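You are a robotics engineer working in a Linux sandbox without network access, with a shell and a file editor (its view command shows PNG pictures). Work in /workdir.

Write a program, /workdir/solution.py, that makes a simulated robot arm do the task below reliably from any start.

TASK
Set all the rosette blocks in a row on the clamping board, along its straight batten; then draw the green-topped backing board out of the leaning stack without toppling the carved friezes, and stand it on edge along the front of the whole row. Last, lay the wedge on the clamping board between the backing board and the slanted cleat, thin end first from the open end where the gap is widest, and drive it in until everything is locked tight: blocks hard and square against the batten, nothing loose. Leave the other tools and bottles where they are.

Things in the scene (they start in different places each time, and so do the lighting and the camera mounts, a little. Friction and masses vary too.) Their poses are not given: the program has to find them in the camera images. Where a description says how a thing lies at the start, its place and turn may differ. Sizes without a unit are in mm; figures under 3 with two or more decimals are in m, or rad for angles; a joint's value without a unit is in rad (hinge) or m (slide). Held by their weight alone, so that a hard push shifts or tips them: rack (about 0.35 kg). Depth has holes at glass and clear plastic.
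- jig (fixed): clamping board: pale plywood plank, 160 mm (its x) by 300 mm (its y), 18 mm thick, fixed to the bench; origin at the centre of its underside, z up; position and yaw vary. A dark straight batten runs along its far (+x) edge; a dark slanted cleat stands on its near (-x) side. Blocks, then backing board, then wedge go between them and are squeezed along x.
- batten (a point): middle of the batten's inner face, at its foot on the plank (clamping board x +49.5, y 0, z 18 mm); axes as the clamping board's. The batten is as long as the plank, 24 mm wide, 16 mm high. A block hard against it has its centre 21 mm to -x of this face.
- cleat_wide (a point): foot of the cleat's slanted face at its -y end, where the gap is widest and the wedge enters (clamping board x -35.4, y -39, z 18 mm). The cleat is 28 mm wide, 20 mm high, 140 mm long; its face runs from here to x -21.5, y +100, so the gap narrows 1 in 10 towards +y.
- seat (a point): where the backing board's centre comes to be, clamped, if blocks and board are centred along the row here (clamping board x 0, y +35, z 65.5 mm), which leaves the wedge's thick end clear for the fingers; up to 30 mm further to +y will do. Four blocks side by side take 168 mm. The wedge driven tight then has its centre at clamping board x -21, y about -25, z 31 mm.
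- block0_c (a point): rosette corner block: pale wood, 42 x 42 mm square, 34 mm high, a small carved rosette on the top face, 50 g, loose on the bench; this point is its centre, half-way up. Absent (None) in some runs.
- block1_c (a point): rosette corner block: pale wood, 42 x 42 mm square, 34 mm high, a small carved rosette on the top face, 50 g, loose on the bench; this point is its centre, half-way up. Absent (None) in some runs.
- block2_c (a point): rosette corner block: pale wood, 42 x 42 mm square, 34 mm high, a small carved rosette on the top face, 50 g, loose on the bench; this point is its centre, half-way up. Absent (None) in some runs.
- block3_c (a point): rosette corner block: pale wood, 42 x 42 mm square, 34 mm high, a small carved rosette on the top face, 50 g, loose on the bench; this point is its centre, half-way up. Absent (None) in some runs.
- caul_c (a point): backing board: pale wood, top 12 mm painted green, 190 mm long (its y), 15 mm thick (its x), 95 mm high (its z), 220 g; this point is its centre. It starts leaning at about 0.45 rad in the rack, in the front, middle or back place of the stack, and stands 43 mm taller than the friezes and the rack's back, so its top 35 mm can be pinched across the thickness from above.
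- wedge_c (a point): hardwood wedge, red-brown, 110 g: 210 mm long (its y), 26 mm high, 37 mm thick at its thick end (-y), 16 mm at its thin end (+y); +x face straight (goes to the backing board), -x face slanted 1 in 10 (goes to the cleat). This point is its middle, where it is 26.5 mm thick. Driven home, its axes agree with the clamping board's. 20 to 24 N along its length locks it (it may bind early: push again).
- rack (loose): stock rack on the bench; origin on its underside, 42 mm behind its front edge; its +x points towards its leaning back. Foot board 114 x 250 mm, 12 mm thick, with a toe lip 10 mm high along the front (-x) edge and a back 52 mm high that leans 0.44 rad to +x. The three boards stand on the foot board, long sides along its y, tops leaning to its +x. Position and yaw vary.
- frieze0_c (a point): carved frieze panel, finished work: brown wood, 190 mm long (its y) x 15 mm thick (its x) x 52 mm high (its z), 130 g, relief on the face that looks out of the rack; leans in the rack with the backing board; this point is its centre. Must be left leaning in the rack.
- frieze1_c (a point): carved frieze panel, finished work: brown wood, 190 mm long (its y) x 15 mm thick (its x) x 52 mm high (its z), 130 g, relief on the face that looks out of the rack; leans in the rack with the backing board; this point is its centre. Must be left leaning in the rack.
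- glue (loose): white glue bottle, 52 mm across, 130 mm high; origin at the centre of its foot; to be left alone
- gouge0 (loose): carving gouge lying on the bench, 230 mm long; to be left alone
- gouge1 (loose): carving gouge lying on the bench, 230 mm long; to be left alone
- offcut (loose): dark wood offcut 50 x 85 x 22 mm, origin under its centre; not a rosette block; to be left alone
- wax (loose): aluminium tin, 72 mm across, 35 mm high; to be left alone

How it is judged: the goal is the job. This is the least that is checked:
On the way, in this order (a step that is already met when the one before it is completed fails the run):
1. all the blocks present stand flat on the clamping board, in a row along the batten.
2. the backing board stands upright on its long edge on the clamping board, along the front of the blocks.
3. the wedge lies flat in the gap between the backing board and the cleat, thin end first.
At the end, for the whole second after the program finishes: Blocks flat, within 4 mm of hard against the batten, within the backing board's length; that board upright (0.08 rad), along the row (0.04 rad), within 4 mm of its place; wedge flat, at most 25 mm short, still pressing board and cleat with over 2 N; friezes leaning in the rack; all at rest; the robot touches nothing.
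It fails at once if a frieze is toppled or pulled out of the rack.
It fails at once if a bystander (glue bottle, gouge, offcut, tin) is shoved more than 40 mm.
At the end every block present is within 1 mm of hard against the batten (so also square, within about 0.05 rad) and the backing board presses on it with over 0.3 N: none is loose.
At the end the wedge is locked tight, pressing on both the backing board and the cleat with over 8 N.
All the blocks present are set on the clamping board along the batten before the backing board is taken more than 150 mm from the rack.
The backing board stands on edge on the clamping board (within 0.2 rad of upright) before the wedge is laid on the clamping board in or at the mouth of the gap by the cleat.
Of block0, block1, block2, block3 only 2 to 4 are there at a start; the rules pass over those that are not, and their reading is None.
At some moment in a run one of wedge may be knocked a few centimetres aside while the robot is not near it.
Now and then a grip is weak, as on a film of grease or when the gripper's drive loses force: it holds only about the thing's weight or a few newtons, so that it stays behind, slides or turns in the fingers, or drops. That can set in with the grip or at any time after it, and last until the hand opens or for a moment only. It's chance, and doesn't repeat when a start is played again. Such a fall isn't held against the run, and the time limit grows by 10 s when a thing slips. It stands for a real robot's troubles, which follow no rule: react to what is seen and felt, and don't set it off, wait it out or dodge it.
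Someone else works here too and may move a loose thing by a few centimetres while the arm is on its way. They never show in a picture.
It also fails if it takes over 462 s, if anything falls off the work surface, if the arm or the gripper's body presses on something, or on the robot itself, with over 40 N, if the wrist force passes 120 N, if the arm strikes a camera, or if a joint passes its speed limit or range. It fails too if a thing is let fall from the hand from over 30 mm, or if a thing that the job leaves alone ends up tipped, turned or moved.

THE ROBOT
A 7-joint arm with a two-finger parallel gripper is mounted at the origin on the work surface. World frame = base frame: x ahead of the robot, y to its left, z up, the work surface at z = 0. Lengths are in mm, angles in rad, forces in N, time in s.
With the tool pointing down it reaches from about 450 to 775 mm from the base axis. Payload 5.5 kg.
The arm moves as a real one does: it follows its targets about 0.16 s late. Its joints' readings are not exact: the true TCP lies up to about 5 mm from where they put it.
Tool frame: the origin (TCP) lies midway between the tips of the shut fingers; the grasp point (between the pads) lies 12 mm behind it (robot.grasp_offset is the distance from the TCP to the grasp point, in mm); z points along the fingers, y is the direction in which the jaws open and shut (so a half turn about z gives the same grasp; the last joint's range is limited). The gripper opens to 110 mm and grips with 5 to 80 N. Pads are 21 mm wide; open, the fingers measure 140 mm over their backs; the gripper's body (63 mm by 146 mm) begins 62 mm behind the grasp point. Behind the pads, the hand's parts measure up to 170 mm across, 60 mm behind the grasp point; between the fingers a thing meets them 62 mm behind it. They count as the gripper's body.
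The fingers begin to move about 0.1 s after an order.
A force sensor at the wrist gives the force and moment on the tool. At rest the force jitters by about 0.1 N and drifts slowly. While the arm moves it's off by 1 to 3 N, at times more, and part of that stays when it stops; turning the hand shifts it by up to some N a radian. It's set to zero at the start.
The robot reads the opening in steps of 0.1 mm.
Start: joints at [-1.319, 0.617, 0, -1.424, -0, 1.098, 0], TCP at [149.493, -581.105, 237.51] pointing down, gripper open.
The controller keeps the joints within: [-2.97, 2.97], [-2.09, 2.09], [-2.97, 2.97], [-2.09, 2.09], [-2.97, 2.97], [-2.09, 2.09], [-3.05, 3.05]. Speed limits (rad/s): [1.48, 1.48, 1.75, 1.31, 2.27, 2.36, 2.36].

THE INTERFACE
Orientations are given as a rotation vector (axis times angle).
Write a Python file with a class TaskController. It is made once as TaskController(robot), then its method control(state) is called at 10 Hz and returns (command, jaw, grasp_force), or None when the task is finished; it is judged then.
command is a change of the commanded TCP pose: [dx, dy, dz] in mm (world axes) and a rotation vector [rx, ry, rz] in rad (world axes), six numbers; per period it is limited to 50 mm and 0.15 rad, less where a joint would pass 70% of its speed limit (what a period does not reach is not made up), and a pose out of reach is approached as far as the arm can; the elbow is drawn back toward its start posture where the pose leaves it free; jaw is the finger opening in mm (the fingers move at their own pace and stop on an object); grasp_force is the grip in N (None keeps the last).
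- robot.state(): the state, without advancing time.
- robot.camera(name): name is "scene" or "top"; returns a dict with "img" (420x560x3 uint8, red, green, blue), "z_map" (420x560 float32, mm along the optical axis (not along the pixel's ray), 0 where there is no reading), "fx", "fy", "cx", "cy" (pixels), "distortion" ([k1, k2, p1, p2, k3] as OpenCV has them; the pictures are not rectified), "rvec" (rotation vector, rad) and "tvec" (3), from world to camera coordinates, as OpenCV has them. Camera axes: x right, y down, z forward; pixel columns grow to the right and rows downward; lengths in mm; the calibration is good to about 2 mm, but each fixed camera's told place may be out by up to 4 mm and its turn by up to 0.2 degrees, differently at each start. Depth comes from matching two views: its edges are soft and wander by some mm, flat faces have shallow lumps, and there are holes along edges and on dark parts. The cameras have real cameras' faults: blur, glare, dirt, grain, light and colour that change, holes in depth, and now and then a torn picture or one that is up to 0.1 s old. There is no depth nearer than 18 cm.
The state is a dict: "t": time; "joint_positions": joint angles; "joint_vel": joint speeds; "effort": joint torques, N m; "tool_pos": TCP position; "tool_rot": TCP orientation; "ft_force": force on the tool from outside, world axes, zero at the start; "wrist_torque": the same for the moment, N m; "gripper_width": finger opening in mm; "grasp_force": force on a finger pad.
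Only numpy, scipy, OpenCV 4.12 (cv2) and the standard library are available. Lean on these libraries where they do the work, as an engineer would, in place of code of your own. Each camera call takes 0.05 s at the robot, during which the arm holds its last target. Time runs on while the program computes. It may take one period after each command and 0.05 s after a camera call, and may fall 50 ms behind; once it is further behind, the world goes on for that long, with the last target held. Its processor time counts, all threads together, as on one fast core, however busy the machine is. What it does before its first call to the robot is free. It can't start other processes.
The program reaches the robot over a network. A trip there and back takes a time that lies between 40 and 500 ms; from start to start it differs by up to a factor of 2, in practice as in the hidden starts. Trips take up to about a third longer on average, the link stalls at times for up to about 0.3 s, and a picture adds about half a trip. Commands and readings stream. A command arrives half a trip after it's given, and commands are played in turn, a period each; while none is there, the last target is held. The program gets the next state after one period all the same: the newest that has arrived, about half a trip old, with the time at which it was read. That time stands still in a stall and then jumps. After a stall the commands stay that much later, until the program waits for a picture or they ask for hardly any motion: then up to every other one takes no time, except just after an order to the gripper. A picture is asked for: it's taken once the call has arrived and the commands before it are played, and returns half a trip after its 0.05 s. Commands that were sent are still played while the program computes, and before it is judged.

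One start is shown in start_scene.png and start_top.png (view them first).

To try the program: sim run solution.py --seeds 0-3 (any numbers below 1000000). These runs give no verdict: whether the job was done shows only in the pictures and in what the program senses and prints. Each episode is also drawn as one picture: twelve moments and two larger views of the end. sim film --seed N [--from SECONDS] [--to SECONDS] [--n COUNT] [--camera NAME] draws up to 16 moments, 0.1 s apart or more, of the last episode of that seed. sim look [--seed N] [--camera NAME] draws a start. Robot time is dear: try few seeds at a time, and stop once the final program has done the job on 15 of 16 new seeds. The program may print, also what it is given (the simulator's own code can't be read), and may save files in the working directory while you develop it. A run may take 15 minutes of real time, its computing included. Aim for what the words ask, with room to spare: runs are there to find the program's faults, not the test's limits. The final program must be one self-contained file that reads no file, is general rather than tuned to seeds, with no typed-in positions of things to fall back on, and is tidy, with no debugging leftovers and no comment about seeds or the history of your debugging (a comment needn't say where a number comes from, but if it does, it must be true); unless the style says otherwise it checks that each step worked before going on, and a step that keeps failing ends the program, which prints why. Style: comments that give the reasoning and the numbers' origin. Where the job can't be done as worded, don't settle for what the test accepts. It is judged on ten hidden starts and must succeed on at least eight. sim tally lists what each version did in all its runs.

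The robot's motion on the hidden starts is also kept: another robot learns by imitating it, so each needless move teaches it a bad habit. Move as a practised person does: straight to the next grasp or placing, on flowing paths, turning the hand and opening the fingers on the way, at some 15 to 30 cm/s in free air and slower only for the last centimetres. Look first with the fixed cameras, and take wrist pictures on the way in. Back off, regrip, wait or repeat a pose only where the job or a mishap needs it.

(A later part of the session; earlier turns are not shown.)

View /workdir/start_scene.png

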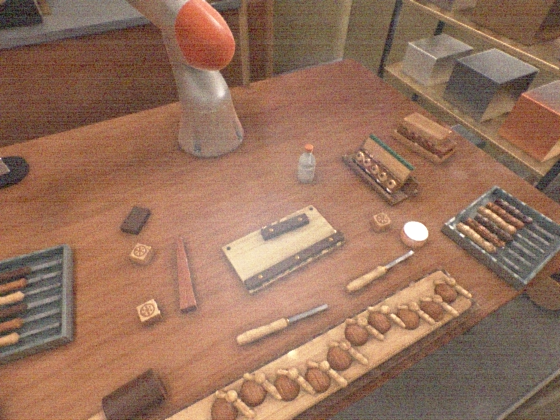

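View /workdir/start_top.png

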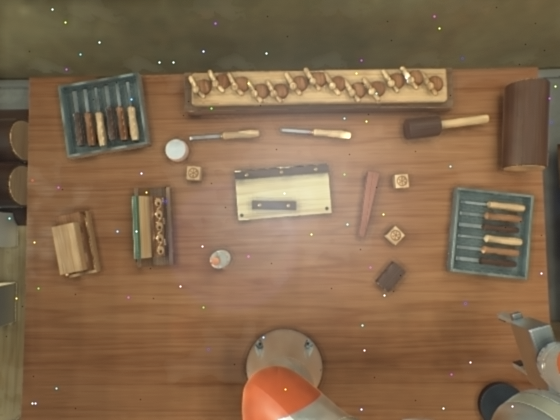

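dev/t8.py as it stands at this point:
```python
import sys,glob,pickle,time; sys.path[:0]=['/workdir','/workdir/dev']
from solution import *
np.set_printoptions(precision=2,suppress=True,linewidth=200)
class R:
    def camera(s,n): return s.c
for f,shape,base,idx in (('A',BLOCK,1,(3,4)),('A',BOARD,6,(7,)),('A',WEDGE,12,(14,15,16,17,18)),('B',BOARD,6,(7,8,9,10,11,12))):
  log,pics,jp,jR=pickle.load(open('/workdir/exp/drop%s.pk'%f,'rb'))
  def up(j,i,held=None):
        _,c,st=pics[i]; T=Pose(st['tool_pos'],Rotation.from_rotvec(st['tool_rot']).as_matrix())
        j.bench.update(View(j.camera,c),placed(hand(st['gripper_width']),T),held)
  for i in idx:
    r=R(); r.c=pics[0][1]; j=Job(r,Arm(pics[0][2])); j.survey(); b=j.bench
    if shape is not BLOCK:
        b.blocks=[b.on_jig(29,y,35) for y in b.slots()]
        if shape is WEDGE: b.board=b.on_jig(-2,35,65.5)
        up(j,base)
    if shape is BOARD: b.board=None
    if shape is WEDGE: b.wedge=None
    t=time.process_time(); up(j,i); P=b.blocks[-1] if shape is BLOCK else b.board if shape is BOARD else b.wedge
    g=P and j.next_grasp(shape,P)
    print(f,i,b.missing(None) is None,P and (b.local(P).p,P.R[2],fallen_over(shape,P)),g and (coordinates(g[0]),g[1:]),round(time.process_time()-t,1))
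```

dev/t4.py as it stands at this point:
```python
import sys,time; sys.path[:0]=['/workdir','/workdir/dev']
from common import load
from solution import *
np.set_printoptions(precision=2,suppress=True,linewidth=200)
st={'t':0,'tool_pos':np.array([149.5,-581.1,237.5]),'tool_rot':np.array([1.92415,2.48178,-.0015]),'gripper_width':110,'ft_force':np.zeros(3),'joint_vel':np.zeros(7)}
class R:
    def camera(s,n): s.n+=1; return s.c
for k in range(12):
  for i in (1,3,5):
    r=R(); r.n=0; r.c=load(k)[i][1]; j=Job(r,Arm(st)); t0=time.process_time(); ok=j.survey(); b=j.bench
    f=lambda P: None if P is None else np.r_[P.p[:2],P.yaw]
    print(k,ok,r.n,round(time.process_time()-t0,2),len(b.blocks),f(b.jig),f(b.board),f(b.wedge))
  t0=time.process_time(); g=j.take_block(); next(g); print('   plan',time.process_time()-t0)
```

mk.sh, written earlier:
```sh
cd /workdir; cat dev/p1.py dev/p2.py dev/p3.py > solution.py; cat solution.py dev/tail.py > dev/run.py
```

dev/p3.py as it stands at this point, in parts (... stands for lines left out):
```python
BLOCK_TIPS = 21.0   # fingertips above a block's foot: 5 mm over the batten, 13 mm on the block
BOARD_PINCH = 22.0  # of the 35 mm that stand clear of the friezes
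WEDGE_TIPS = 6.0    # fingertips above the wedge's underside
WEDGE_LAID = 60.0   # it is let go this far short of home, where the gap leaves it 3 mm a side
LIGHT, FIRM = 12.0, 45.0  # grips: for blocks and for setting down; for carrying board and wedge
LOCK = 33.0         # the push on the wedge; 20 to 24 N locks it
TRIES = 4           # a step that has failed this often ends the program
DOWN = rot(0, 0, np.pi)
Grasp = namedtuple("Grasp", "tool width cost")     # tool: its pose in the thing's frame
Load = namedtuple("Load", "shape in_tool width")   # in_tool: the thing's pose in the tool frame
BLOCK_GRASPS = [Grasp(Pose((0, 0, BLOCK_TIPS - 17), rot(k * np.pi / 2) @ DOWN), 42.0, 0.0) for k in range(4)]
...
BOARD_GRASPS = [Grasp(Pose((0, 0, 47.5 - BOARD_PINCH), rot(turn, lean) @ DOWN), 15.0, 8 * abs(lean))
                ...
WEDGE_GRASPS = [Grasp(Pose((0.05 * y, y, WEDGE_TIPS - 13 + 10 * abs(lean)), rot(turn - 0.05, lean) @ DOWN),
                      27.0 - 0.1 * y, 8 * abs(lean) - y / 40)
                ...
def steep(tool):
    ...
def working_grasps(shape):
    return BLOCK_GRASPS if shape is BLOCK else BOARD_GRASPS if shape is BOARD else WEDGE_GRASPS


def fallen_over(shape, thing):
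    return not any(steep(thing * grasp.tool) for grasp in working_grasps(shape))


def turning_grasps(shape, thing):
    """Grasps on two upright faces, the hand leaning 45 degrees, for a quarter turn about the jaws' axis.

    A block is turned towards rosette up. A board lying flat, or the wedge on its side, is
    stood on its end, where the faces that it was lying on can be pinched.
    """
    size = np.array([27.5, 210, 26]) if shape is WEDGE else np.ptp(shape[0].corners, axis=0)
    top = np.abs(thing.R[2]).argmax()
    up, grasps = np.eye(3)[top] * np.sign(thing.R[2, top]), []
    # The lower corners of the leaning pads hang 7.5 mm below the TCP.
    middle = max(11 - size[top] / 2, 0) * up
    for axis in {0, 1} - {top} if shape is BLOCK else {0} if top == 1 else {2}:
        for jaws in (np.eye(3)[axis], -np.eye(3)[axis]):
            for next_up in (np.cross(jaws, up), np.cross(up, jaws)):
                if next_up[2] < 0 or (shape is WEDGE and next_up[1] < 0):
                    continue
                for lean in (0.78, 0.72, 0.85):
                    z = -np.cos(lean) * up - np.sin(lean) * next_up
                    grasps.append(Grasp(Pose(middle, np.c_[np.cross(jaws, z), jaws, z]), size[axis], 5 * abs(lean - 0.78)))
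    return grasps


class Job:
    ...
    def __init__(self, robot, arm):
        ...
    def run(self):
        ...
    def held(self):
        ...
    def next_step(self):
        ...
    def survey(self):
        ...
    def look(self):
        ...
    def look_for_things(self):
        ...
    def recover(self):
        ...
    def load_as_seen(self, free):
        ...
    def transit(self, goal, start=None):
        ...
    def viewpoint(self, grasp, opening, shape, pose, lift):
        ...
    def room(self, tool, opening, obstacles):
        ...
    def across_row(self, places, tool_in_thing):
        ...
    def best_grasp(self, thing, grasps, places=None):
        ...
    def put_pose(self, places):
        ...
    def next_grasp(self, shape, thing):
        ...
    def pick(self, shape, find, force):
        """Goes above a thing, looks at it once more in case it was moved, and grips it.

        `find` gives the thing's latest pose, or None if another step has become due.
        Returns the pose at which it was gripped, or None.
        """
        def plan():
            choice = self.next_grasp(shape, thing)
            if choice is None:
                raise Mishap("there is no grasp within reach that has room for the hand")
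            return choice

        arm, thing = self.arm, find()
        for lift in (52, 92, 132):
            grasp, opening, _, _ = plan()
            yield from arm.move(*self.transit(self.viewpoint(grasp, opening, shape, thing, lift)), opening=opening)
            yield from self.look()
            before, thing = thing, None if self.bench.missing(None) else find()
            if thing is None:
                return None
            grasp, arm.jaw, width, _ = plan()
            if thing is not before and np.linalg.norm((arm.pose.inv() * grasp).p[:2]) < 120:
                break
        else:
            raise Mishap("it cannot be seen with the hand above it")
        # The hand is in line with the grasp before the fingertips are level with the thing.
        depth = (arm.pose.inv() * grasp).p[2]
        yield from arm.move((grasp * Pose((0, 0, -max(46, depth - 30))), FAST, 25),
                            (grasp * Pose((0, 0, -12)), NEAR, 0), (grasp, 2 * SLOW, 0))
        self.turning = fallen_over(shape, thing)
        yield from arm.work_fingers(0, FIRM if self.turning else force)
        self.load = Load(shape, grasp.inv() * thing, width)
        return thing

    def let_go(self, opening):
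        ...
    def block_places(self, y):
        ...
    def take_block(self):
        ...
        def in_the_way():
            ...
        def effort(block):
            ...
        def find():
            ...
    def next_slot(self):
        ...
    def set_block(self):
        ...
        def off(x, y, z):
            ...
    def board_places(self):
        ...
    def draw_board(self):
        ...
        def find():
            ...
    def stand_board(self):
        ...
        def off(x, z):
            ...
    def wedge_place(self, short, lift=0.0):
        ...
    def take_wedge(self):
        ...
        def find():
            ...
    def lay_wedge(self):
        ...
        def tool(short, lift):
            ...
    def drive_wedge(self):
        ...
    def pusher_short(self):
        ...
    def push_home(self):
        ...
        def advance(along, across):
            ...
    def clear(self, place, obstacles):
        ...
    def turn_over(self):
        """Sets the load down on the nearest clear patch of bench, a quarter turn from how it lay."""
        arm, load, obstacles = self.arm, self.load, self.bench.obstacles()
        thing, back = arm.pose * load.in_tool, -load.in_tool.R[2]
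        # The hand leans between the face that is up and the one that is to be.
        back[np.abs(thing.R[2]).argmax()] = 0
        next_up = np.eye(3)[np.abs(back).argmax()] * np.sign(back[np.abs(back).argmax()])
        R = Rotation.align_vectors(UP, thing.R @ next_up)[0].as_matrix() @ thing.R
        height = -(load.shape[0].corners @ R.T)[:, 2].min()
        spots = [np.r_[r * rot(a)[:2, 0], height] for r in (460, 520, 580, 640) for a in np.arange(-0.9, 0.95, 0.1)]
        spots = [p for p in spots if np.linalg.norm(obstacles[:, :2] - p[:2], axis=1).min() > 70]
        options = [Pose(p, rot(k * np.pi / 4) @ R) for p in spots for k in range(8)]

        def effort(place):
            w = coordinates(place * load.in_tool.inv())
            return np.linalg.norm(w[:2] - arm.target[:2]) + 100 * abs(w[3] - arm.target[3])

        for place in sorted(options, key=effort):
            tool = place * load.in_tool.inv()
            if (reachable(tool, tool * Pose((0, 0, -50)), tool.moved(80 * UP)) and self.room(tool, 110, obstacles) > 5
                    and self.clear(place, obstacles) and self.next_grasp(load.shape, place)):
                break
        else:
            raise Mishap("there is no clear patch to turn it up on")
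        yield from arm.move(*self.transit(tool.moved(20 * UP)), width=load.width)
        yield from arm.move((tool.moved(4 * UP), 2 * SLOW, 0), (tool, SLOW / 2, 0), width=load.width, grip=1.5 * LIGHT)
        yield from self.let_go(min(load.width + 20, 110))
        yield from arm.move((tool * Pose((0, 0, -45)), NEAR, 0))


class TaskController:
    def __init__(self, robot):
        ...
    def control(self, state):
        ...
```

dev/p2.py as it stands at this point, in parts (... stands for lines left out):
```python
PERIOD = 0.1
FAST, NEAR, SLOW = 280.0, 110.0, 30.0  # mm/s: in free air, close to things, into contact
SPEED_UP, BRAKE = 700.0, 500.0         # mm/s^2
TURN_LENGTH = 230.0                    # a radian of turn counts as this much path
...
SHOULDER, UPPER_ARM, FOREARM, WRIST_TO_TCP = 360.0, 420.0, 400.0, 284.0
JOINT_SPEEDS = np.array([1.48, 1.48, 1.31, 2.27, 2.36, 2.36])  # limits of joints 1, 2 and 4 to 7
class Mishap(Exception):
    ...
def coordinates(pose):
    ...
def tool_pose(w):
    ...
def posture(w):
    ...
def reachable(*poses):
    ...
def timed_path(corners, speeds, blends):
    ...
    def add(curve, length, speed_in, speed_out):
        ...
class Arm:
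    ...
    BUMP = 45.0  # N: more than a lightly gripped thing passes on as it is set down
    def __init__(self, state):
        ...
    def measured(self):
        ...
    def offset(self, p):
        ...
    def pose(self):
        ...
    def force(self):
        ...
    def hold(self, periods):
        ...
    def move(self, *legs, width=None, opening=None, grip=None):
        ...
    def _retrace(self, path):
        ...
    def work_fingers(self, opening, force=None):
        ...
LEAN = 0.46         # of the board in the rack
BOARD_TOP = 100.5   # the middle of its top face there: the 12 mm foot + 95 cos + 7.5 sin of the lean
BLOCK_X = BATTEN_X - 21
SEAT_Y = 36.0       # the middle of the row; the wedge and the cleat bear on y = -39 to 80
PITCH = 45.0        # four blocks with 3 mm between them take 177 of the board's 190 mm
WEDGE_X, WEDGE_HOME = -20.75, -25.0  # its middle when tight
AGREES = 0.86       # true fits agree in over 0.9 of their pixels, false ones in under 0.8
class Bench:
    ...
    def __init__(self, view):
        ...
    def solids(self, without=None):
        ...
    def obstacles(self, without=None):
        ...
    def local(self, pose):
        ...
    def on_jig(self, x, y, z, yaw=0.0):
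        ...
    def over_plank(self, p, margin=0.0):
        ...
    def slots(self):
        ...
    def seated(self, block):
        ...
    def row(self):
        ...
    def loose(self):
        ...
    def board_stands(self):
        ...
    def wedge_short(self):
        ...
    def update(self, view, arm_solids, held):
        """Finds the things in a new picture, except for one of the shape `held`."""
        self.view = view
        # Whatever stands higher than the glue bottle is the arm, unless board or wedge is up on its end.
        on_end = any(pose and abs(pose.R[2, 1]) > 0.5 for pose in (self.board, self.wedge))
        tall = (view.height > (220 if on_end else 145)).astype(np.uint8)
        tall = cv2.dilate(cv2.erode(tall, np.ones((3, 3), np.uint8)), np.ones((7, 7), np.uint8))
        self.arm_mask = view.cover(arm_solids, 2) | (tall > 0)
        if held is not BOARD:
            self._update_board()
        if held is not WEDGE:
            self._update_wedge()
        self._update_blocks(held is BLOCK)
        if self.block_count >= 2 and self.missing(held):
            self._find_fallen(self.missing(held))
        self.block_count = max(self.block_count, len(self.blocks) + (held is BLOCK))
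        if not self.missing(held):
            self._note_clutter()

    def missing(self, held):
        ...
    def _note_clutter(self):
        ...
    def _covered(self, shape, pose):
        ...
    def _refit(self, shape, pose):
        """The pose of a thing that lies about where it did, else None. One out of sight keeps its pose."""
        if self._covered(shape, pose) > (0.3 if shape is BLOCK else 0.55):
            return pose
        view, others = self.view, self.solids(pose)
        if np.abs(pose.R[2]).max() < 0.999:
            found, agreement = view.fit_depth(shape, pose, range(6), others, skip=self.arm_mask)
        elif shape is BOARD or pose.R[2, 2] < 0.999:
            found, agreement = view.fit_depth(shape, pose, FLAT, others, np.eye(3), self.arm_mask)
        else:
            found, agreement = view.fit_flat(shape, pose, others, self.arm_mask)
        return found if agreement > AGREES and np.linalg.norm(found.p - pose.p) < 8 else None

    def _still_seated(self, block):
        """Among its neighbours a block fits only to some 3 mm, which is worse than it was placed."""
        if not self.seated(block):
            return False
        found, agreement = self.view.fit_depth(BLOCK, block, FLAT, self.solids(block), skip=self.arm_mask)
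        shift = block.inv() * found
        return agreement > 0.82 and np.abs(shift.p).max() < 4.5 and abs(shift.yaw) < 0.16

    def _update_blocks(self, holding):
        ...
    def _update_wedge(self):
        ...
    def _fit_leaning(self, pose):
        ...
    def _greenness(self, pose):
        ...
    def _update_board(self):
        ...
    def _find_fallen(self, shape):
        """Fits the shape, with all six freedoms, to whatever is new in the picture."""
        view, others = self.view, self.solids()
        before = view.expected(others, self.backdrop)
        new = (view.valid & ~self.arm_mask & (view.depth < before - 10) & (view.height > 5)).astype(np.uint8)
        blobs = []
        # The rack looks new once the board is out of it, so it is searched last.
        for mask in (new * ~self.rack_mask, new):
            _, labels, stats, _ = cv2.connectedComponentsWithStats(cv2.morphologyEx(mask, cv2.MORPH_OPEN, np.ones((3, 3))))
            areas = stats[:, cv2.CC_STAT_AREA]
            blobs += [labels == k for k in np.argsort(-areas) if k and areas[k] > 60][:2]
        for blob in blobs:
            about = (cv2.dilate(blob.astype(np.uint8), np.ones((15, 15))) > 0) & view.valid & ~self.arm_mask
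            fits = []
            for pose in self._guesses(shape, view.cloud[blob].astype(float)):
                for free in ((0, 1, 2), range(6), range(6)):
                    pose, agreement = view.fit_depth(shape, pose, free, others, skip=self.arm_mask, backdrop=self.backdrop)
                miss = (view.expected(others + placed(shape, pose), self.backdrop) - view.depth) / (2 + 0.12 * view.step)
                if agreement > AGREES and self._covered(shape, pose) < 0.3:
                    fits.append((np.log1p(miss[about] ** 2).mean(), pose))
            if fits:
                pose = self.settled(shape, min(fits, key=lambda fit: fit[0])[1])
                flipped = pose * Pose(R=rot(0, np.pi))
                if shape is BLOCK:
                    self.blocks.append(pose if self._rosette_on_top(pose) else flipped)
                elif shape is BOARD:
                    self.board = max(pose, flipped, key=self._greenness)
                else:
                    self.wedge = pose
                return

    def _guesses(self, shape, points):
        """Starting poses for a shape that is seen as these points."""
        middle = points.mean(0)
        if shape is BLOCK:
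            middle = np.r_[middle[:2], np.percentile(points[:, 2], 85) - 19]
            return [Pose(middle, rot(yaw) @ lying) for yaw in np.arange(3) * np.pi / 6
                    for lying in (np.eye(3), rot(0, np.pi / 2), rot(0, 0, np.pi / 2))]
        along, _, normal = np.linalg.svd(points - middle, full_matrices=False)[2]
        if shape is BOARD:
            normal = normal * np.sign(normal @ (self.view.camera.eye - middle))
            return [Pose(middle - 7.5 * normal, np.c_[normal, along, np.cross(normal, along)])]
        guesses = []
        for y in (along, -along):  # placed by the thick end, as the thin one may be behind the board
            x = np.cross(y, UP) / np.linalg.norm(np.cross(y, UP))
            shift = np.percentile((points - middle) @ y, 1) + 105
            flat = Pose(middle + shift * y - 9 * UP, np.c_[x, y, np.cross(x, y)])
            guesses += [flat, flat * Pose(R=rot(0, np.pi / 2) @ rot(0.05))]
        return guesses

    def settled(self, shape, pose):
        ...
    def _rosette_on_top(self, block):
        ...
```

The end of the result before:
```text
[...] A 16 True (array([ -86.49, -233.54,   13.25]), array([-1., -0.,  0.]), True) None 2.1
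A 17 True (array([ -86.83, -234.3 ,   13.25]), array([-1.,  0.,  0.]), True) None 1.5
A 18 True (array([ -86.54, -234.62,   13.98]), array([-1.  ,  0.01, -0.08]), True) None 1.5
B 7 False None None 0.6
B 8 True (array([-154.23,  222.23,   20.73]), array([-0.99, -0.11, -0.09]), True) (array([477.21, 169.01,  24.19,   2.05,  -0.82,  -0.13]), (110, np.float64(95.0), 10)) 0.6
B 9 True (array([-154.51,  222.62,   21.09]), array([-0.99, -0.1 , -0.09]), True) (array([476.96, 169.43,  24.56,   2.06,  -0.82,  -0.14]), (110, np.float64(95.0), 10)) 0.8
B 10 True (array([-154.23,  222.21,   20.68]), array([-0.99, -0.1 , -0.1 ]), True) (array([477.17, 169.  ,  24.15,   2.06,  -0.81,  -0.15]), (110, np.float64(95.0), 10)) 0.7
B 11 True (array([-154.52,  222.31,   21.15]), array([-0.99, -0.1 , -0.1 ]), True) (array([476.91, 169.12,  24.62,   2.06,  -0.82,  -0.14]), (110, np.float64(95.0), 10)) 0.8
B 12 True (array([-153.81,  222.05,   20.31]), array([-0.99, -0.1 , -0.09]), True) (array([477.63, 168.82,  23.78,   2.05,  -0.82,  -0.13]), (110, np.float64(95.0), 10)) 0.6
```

```bash
cd /workdir; python3 - <<'E'
s=open('/workdir/dev/p3.py').read()
s=s.replace("def turning_grasps(shape, thing):","def turning_grasps(shape, thing, leans=(0.78, 0.72, 0.85)):").replace("for lean in (0.78, 0.72, 0.85):","for lean in leans:")
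s=s.replace('''            choice = self.next_grasp(shape, thing)
''','''            choice = self.next_grasp(shape, thing)
            if choice is None and fallen_over(shape, thing):
                # A leaning hand cannot reach it as it lies, so an upright one swings it round first.
                choice = self.best_grasp(thing, turning_grasps(shape, thing, leans=(0,)))
''')
s=s.replace('''        # The hand leans between the face that is up and the one that is to be.
        back[np.abs(thing.R[2]).argmax()] = 0
''','''        if np.abs(back).max() < 0.95:  # the hand leans between the face that is up and the one that is to be
            back[np.abs(thing.R[2]).argmax()] = 0
''')
s=s.replace("on the nearest clear patch of bench, a quarter turn from how it lay.","on the nearest clear patch of bench, turned as its grasp was chosen for.")
open('/workdir/dev/p3.py','w').write(s)
E
cat > dev/side.py <<'E'

_sv=Job.survey
def _s(self):
    r=_sv(self); b=self.bench; k=int(np.argmin([x.p[1] for x in b.blocks])); b.blocks[k]=b.blocks[k]*Pose(R=rot(0,np.pi/2)); self._fake=b.blocks[k]; return r
Job.survey=_s
_rf=Bench._refit
def _r2(self,shape,pose):
    j=_J[0] if _J else None
    if j and pose is j._fake: j._fake=pose.moved(0); return j._fake
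    return _rf(self,shape,pose)
Bench._refit=_r2
_to=Job.turn_over
def turn_over(self):
    sh=self.held; yield from _to(self)
    if sh is BLOCK and self._fake: self.bench.blocks.pop(); self._fake=None
Job.turn_over=turn_over
E
sh dev/mk.sh; (cat dev/run.py; echo "DROPS={'lay_wedge':40}"; cat dev/drop.py dev/side.py) > dev/run2.py; sim run dev/run2.py --seeds 1
```

```text
seed 1: ran (93.44 s, 3.0 s of it while the program computed)
  peaks (forces smoothed over 0.04 s; joint_speed as a share of its limit): {'wrist_N': 35.14, 'joint_speed': 0.63}; upsets: ['wedge knocked at 34.6 s']
  printed:
    6.0 look#2 off None row  loose 2 board True wedge True
       fallen? 0 found (array([ -0.04, 259.24,  21.  ]), array([0., 1., 0.])) 0.8
    16.8 look#3 off [ 4.61 -2.02 -2.67] row  loose 2 board True wedge True
    20.1 look#4 off [ 1.85 -1.43 -2.65] row  loose 2 board True wedge True
    28.9 look#5 off [ 2.83 -1.66 -1.77] row  loose 2 board True wedge True
    33.3 look#6 off [ 1.4  -1.07 -3.46] row  loose 1 board True wedge True
    37.7 look#7 off [ 0.4  -1.59 -3.39] row 29/14/0.00 loose 1 board True wedge True
    46.3 look#8 off [ 0.11 -3.13 -3.74] row 29/14/0.00 29/59/-0.00 loose 0 board True wedge True
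    52.5 look#9 off [ 2.68 -0.98 -4.01] row 29/14/0.00 29/59/-0.00 loose 0 board False wedge True
       in hand [-0.    1.32  1.31] [ 0.03  0.   -0.  ]
    57.7 look#10 off [ 3.47 -0.95 -3.19] row 29/14/0.00 29/59/-0.00 loose 0 board [-1.1  34.3  65.5   0.01] wedge True
    62.9 look#11 off [ 2.22 -0.27 -2.31] row 29/14/0.00 29/59/-0.00 loose 0 board [-0.71 35.37 65.5   0.02] wedge False
    62.9 s, lay wedge: the load slipped out of the fingers
       fallen? 2 no None 1.1
    64.7 look#12 off [ 2.07 -0.19 -2.14] row 29/14/0.00 29/59/-0.00 loose 0 board [-1.17 35.7  65.5   0.02] wedge False
    68.6 look#13 off [ 1.99 -2.67 -1.83] row 29/14/0.00 29/59/-0.00 loose 0 board [-0.93 35.51 65.5   0.01] wedge True
    71.9 look#14 off [ 2.86 -1.14 -3.36] row 29/14/0.00 29/59/-0.00 loose 0 board [-0.37 35.54 65.5   0.02] wedge True
    76.1 look#15 off [ 2.23 -0.4  -2.36] row 29/14/0.00 29/59/-0.00 loose 0 board [-0.99 34.77 65.5   0.02] wedge False
       in hand [-0.31  0.89  0.42] [ 0.   -0.    0.02]
    91.7 look#16 off [ 2.03  0.15 -2.15] row 29/14/0.00 29/59/-0.00 loose 0 board [-0.46 35.82 65.5   0.01] wedge -1.028104320003962
    2 blocks are clamped; the wedge is 1.0 mm from its nominal place.
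    weak []
    drive_wedge [ 6. 35.  5.] take_block [10.  3. 20.] set_block [2. 3. 3.] draw_board [9. 3. 5.] stand_board [4. 3. 6.] take_wedge [ 4.  3. 12.] lay_wedge [2. 4. 5.] /workdir/exp/r_527_-57.pkl
seed 1 drawn, picture: /workdir/pics/film_28_1.png
1 run
```

```bash
cd /workdir; cat > dev/side2.py <<'E'

_pk=Job.pick; _S={'n':0,'slip':0}
def _p(self,shape,find,force):
    if shape is WEDGE and _S['n']==0 and not _S.get('f'):
        _S['f']=1; self.bench.wedge=self.bench.wedge*Pose(R=rot(-.05)@rot(0,np.pi/2))
    return (yield from _pk(self,shape,find,force))
Job.pick=_p
_rf=Bench._refit
def _r2(self,shape,pose):
    if shape is WEDGE and _S.get('f') and _S['n']<2: return pose.moved(0)
    return _rf(self,shape,pose)
Bench._refit=_r2
_to=Job.turn_over
def turn_over(self):
    yield from _to(self); _S['n']+=1; print('  turned',self.bench.wedge.R[2])
    if abs(self.bench.wedge.R[2,2])>.9 and not _S.get('g'): _S['g']=1; _S['n']=2; self.bench.wedge=None; self.bench.backdrop=self.bench.backdrop
    elif not _S.get('g'): _S['n']=1
Job.turn_over=turn_over
_mv0=Arm.move
def _m0(self,*legs,**k):
    g=_mv0(self,*legs,**k)
    if _J[1]=='lay_wedge' and k.get('grip') and not _S['slip']:
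        _S['slip']=1
        for i,_ in enumerate(g):
            if i==9: self.jaw=31
            yield
    else: yield from g
Arm.move=_m0
E
(cat dev/run.py; echo "DROPS={}"; cat dev/drop.py dev/side2.py) > dev/run2.py; sim run dev/run2.py --seeds 5
```

```text
seed 5: stopped at 79.01 s: the arm or the gripper's body pressed on something with over 40 N (gripper body/arm wrist3 on wedge_c0) (79.01 s, 2.4 s of it while the program computed)
  peaks (forces smoothed over 0.04 s; joint_speed as a share of its limit): {'wrist_N': 41.03, 'joint_speed': 0.55}; upsets: ['wedge knocked at 19.8 s']
  printed:
    3.6 look#1 off [ 1.75 -1.97 -2.53] row  loose 2 board True wedge True
    8.5 look#2 off [-0.33  0.4  -2.81] row  loose 1 board True wedge True
    12.7 look#3 off [-1.31 -0.55 -2.54] row 29/14/0.00 loose 1 board True wedge True
    21.1 look#4 off [-2.38 -2.2  -3.26] row 29/14/0.00 29/59/0.00 loose 0 board True wedge True
    27.5 look#5 off [ 1.02  0.4  -3.02] row 29/14/0.00 29/59/0.00 loose 0 board False wedge True
       in hand [-0.   -0.85  2.37] [ 0.03 -0.   -0.  ]
    32.2 look#6 off [ 0.84 -1.27 -1.43] row 29/14/0.00 29/59/0.00 loose 0 board [-2.45 37.07 65.5   0.02] wedge True
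      turned [-1. -0. -0.]
    40.2 look#7 off [ 2.32 -0.83 -3.17] row 29/14/0.00 29/59/0.00 loose 0 board [-2.22 36.52 65.5   0.01] wedge True
      turned [0. 1. 0.]
    51.5 look#8 off [ 1.57 -0.22 -0.87] row 29/14/0.00 29/59/0.00 loose 0 board [-2.1  37.91 65.5   0.01] wedge True
      turned [0. 0. 1.]
       fallen? 2 found (array([-163.85, -247.99,   13.25]), array([-1.,  0.,  0.])) 0.7
    60.7 look#9 off [ 1.16 -1.77 -1.69] row 29/14/0.00 29/59/0.00 loose 0 board [-1.99 37.9  65.5   0.01] wedge True
    64.1 look#10 off [ 0.8  -0.63 -3.45] row 29/14/0.00 29/59/0.00 loose 0 board [-1.97 37.41 65.5   0.01] wedge True
      turned [-0.  1. -0.]
       fallen? 2 found (array([-168.73, -258.82,  108.65]), array([-0.04,  1.  ,  0.  ])) 1.7
    76.0 look#11 off [ 0.83 -0.07 -1.69] row 29/14/0.00 29/59/0.00 loose 0 board [-1.94 36.5  65.5   0.01] wedge True
seed 5 drawn, picture: /workdir/pics/film_29_5.png
1 run
```

```bash
cd /workdir; sim film --seed 5 --from 65 --to 79 --n 16
```

```text
picture: /workdir/pics/part_0_5.png
```

View /workdir/pics/part_0_5.png

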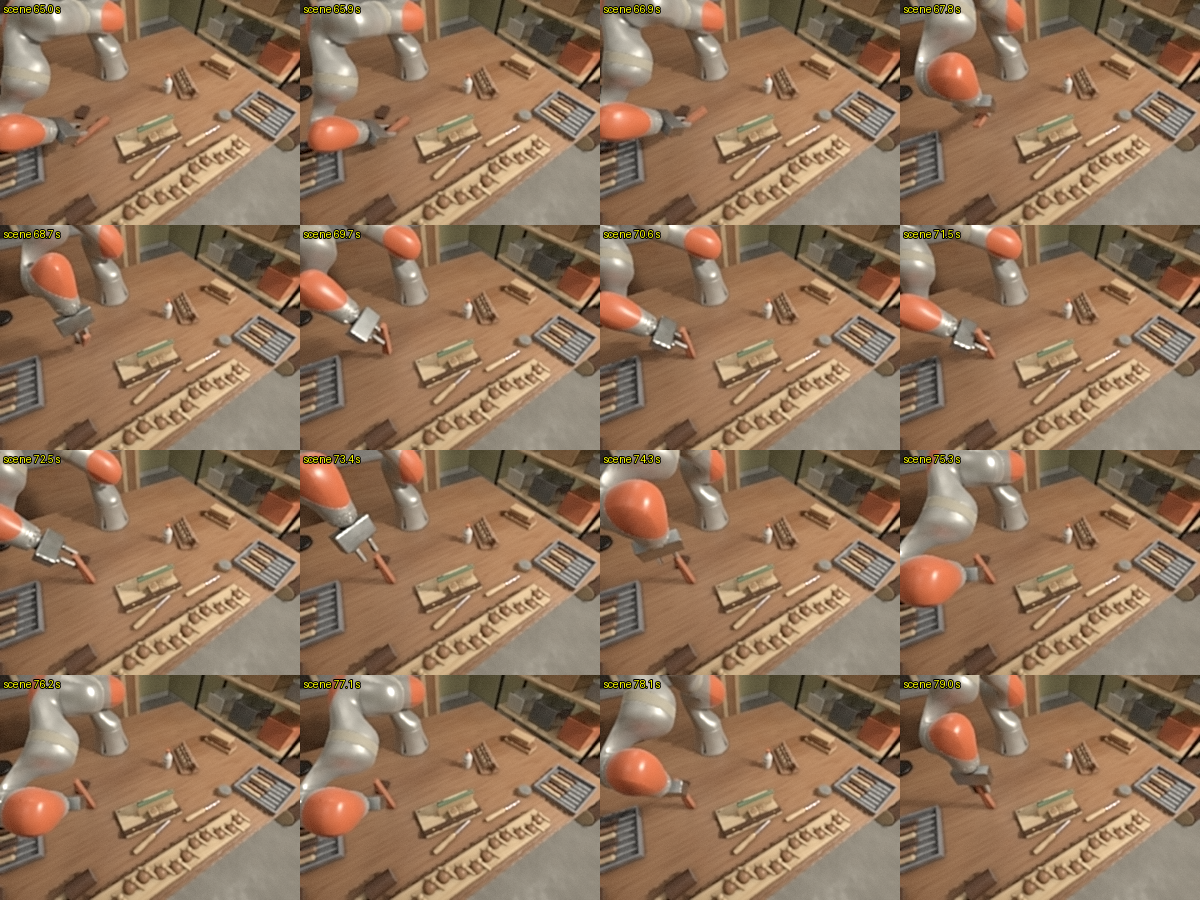

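```bash
cd /workdir; python3 - <<'E'
s=open('/workdir/dev/p3.py').read()
s=s.replace('''            if thing is not before and np.linalg.norm((arm.pose.inv() * grasp).p[:2]) < 120:
                break
''','''            ahead = arm.pose.inv() * grasp
            if thing is not before and np.linalg.norm(ahead.p[:2]) < 120 and ahead.R[2, 2] > 0.95:
                break  # it was seen afresh, and the hand can go straight in from here
''')
s=s.replace('''        depth = (arm.pose.inv() * grasp).p[2]
        yield from arm.move((grasp * Pose((0, 0, -max(46, depth - 30))), FAST, 25),''','''        yield from arm.move((grasp * Pose((0, 0, -max(46, ahead.p[2] - 30))), FAST, 25),''')
open('/workdir/dev/p3.py','w').write(s)
E
sh dev/mk.sh; (cat dev/run.py; echo "DROPS={}"; cat dev/drop.py dev/side2.py) > dev/run2.py; sim run dev/run2.py --seeds 5
```

```text
seed 5: stopped at 82.26 s: the arm or the gripper's body pressed on something with over 40 N (gripper body/arm wrist3 on wedge_c0) (82.26 s, 2.78 s of it while the program computed)
  peaks (forces smoothed over 0.04 s; joint_speed as a share of its limit): {'wrist_N': 40.75, 'joint_speed': 0.55}; upsets: ['wedge knocked at 19.8 s']
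  printed:
    3.7 look#1 off [ 2.02 -1.03 -2.7 ] row  loose 2 board True wedge True
    8.5 look#2 off [-0.32  0.69 -3.26] row  loose 1 board True wedge True
    12.6 look#3 off [-2.14 -0.31 -2.34] row 29/14/0.00 loose 1 board True wedge True
    21.0 look#4 off [-2.35 -1.63 -3.45] row 29/14/0.00 29/59/0.00 loose 0 board True wedge True
    27.5 look#5 off [ 1.08  0.46 -3.09] row 29/14/0.00 29/59/0.00 loose 0 board False wedge True
       in hand [0.   0.33 2.12] [ 0.03 -0.    0.  ]
    32.2 look#6 off [ 1.24 -1.07 -1.82] row 29/14/0.00 29/59/0.00 loose 0 board [-1.9  36.97 65.5   0.01] wedge True
      turned [-1.  0. -0.]
    40.3 look#7 off [ 2.17 -1.06 -3.48] row 29/14/0.00 29/59/0.00 loose 0 board [-1.67 37.07 65.5   0.01] wedge True
      turned [-0.  1.  0.]
    51.6 look#8 off [ 1.99  0.05 -0.88] row 29/14/0.00 29/59/0.00 loose 0 board [-1.96 36.16 65.5   0.01] wedge True
      turned [-0. -0.  1.]
       fallen? 2 found (array([-164.14, -247.55,   13.25]), array([-1.,  0., -0.])) 0.6
    60.8 look#9 off [ 1.47 -1.79 -1.52] row 29/14/0.00 29/59/0.00 loose 0 board [-1.68 36.44 65.5   0.01] wedge True
    64.3 look#10 off [ 0.71 -0.77 -3.68] row 29/14/0.00 29/59/0.00 loose 0 board [-1.7  37.18 65.5   0.01] wedge True
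      turned [0. 1. 0.]
       fallen? 2 no None 2.3
    76.2 look#11 off [ 0.88 -0.23 -1.67] row 29/14/0.00 29/59/0.00 loose 0 board [-1.81 36.81 65.5   0.01] wedge False
       fallen? 2 found (array([-164.14, -251.31,   30.6 ]), array([ 0.11, -0.99,  0.  ])) 0.4
    80.1 look#12 off [ 1.02 -2.63 -1.28] row 29/14/0.00 29/59/0.00 loose 0 board [-1.9  36.66 65.5   0.01] wedge True
seed 5 drawn, picture: /workdir/pics/film_30_5.png
1 run
```

```bash
cd /workdir; sim film --seed 5 --from 70 --to 82.2 --n 16
```

View /workdir/pics/part_1_5.png

```text
picture: /workdir/pics/part_1_5.png
```

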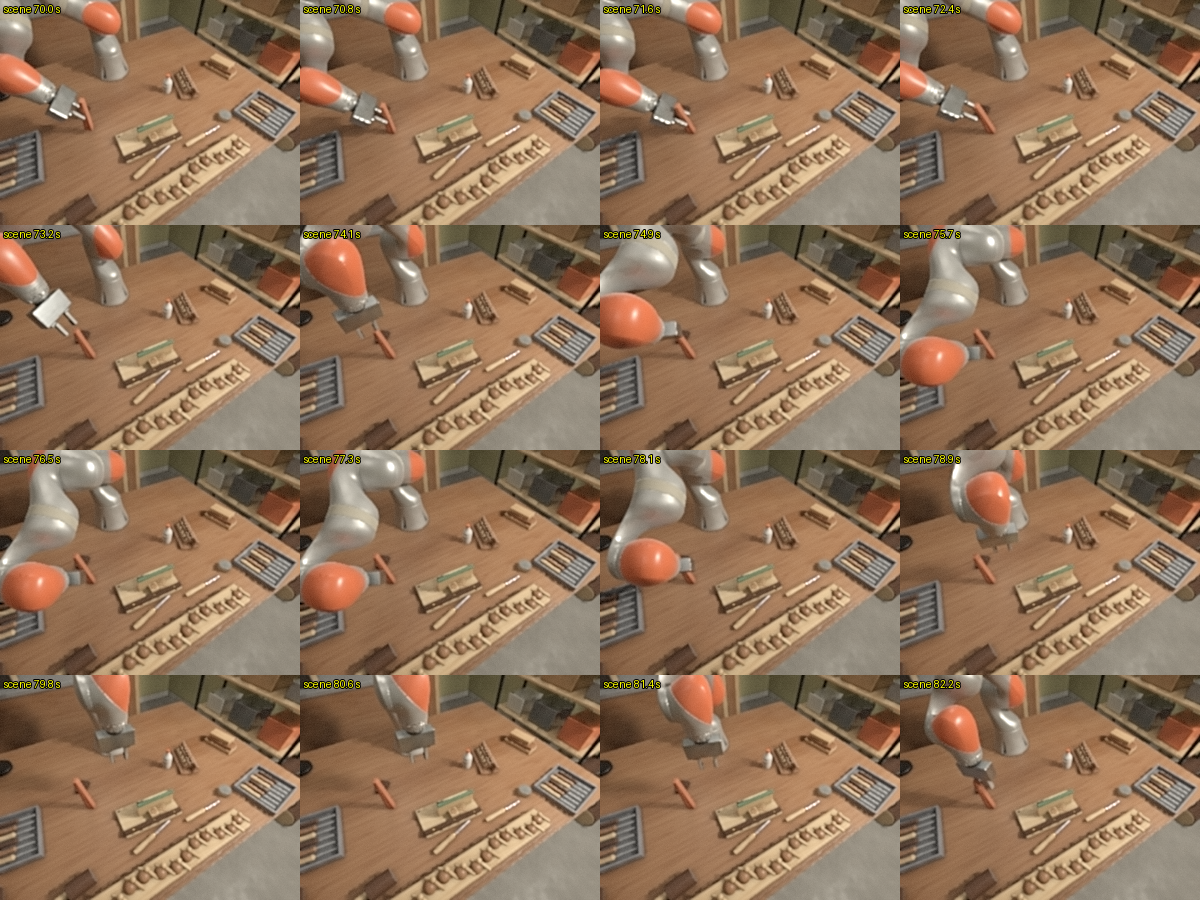

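```bash
cd /workdir; python3 - <<'E'
s=open('/workdir/dev/p2.py').read()
a=s.index("        # Whatever stands higher than the glue"); b=s.index("        tall = cv2.dilate(cv2.erode")
s=s[:a]+"        tall = (view.height > 220).astype(np.uint8)  # only the arm is higher than the wedge on its end\n"+s[b:]
a=s.index("        if np.abs(pose.R[2]).max() < 0.999:"); b=s.index("    def _still_seated")
s=s[:a]+'''        if pose.R[2, 2] < 0.999:  # it has fallen, or has been turned up after a fall
            found = pose
            for _ in range(2):
                found, agreement = view.fit_depth(shape, found, range(6), others, None, self.arm_mask, self.backdrop)
            near = np.linalg.norm(found.p - pose.p) < 20
            return self.settled(shape, found) if agreement > AGREES and near else None
        if shape is BOARD:  # the edge of its paint misleads a fit by edges
            found, agreement = view.fit_depth(shape, pose, FLAT, others, skip=self.arm_mask)
        else:
            found, agreement = view.fit_flat(shape, pose, others, self.arm_mask)
        return found if agreement > AGREES and np.linalg.norm(found.p - pose.p) < 8 else None

'''+s[b:]
s=s.replace("if agreement > AGREES and self._covered(shape, pose) < 0.3:","if agreement > AGREES and self._covered(shape, pose) < 0.3 and pose(shape[0].corners)[:, 2].min() > -6:")
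s=s.replace('''            x = np.cross(y, UP) / np.linalg.norm(np.cross(y, UP))
''','''            x = np.cross(y, UP if abs(y[2]) < 0.9 else self.view.camera.eye - middle)
            x /= np.linalg.norm(x)
''').replace("flat = Pose(middle + shift * y - 9 * UP, np.c_[x, y, np.cross(x, y)])","flat = Pose(middle + shift * y - 9 * np.cross(x, y), np.c_[x, y, np.cross(x, y)])")
open('/workdir/dev/p2.py','w').write(s)
E
sh dev/mk.sh; python3 dev/t8.py | cut -c1-120;  python3 dev/t4.py | awk 'NR%4==1' | cut -c1-20 | tr '\n' ';'; (cat dev/run.py; echo "DROPS={}"; cat dev/drop.py dev/side2.py) > dev/run2.py; sim run dev/run2.py --seeds 5 | tail -n +12
```

```text
A 3 True (array([ -3.54, -26.95,  43.62]), array([-0.46,  0.09,  0.88]), False) (array([530.79, -84.01,  47.16,   1.9 , 
A 4 True (array([ -4.01, -26.78,  43.56]), array([-0.53,  0.05,  0.85]), False) (array([530.52, -83.73,  46.95,   1.88, 
A 7 True (array([-33.36, 233.42,  17.09]), array([-1.  ,  0.07,  0.05]), True) (array([453.07, 166.88,  20.57,   2.53,  
A 14 False None None 2.3
A 15 True (array([ -86.97, -233.16,   13.25]), array([-1., -0.,  0.]), True) None 1.5
A 16 True (array([ -86.5 , -233.51,   13.25]), array([-1., -0.,  0.]), True) None 1.3
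A 17 True (array([ -86.83, -234.29,   13.25]), array([-1.,  0.,  0.]), True) None 1.3
A 18 True (array([ -86.54, -234.62,   13.98]), array([-1.  ,  0.01, -0.08]), True) None 1.3
B 7 False None None 0.8
B 8 True (array([-154.23,  222.23,   20.73]), array([-0.99, -0.11, -0.09]), True) (array([477.21, 169.01,  24.19,   2.05
B 9 True (array([-154.51,  222.62,   21.09]), array([-0.99, -0.1 , -0.09]), True) (array([476.96, 169.43,  24.56,   2.06
B 10 True (array([-154.23,  222.21,   20.68]), array([-0.99, -0.1 , -0.1 ]), True) (array([477.17, 169.  ,  24.15,   2.0
B 11 True (array([-154.52,  222.31,   21.15]), array([-0.99, -0.1 , -0.1 ]), True) (array([476.91, 169.12,  24.62,   2.0
B 12 True (array([-153.81,  222.05,   20.31]), array([-0.99, -0.1 , -0.09]), True) (array([477.63, 168.82,  23.78,   2.0
0 True 1 1.2 2 [527.;1 True 1 1.0 4 [556.;2 True 1 0.99 4 [590;3 True 1 0.97 2 [612;4 True 1 1.0 4 [510.;5 True 1 0.93 3 [500;6 True 1 1.01 3 [555;7 True 1 1.14 4 [530;8 True 1 1.0 2 [517.;9 True 1 0.88 2 [584;10 True 1 0.93 3 [58;11 True 1 0.97 4 [52;    40.2 look#7 off [ 2.27 -0.82 -3.18] row 29/14/0.00 29/59/0.00 loose 0 board [-2.12 36.25 65.5   0.01] wedge True
      turned [-0.  1.  0.]
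    50.5 look#8 off [ 1.62  0.19 -0.89] row 29/14/0.00 29/59/0.00 loose 0 board [-2.02 37.38 65.5   0.01] wedge True
      turned [0. 0. 1.]
       fallen? 2 found (array([-144.75, -322.86,   13.25]), array([-1., -0., -0.])) 0.3
    59.4 look#9 off [ 2.53 -1.82 -0.88] row 29/14/0.00 29/59/0.00 loose 0 board [-2.08 36.17 65.5   0.01] wedge True
    62.9 look#10 off [ 2.38 -1.78 -3.04] row 29/14/0.00 29/59/0.00 loose 0 board [-1.96 36.79 65.5   0.01] wedge True
      turned [-0.  1.  0.]
       fallen? 2 found (array([ -77.  , -340.46,   13.25]), array([-1., -0., -0.])) 0.3
    73.2 look#11 off [ 2.51 -1.48 -1.75] row 29/14/0.00 29/59/0.00 loose 0 board [-1.83 37.18 65.5   0.01] wedge True
    76.7 look#12 off [ 2.36 -1.22 -2.79] row 29/14/0.00 29/59/0.00 loose 0 board [-2.08 36.68 65.5   0.01] wedge True
      turned [-1.  0. -0.]
    84.4 look#13 off [ 1.04 -2.36 -2.75] row 29/14/0.00 29/59/0.00 loose 0 board [-1.8  36.33 65.5   0.01] wedge True
      turned [0. 1. 0.]
    96.0 look#14 off [ 0.26  0.55 -2.23] row 29/14/0.00 29/59/0.00 loose 0 board [-2.04 37.23 65.5   0.01] wedge True
      turned [0. 0. 1.]
    105.8 look#15 off [ 1.74 -0.8  -2.54] row 29/14/0.00 29/59/0.00 loose 0 board [-1.89 36.73 65.5   0.01] wedge True
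    109.8 look#16 off [ 1.29  0.79 -0.96] row 29/14/0.00 29/59/0.00 loose 0 board [-1.87 37.13 65.5   0.01] wedge False
       in hand [-0.07 -1.94 -1.62] [ 0.   -0.    0.01]
    116.7 s, drive wedge: the fingers shut on the wedge, not behind it
    118.1 look#17 off [ 1.92  0.69 -2.6 ] row 29/14/0.00 29/59/0.00 loose 0 board [-1.96 36.53 65.5   0.  ] wedge 57.73119653527661
    130.5 look#18 off [ 1.86  0.59 -1.35] row 29/14/0.00 29/59/0.00 loose 0 board [-0.72 37.79 65.5  -0.  ] wedge -2.524165607381356
    2 blocks are clamped; the wedge is 2.5 mm from its nominal place.
    weak [(15.9, 'set_block', 3)]
    drive_wedge [ 4. 34.  3.] take_block [9. 2. 3.] set_block [3. 4. 3.] draw_board [16.  8. 20.] stand_board [4. 4. 5.] take_wedge [ 7.  4. 27.] lay_wedge [2. 2. 3.] /workdir/exp/r_612_-64.pkl
seed 5 drawn, picture: /workdir/pics/film_31_5.png
1 run
```

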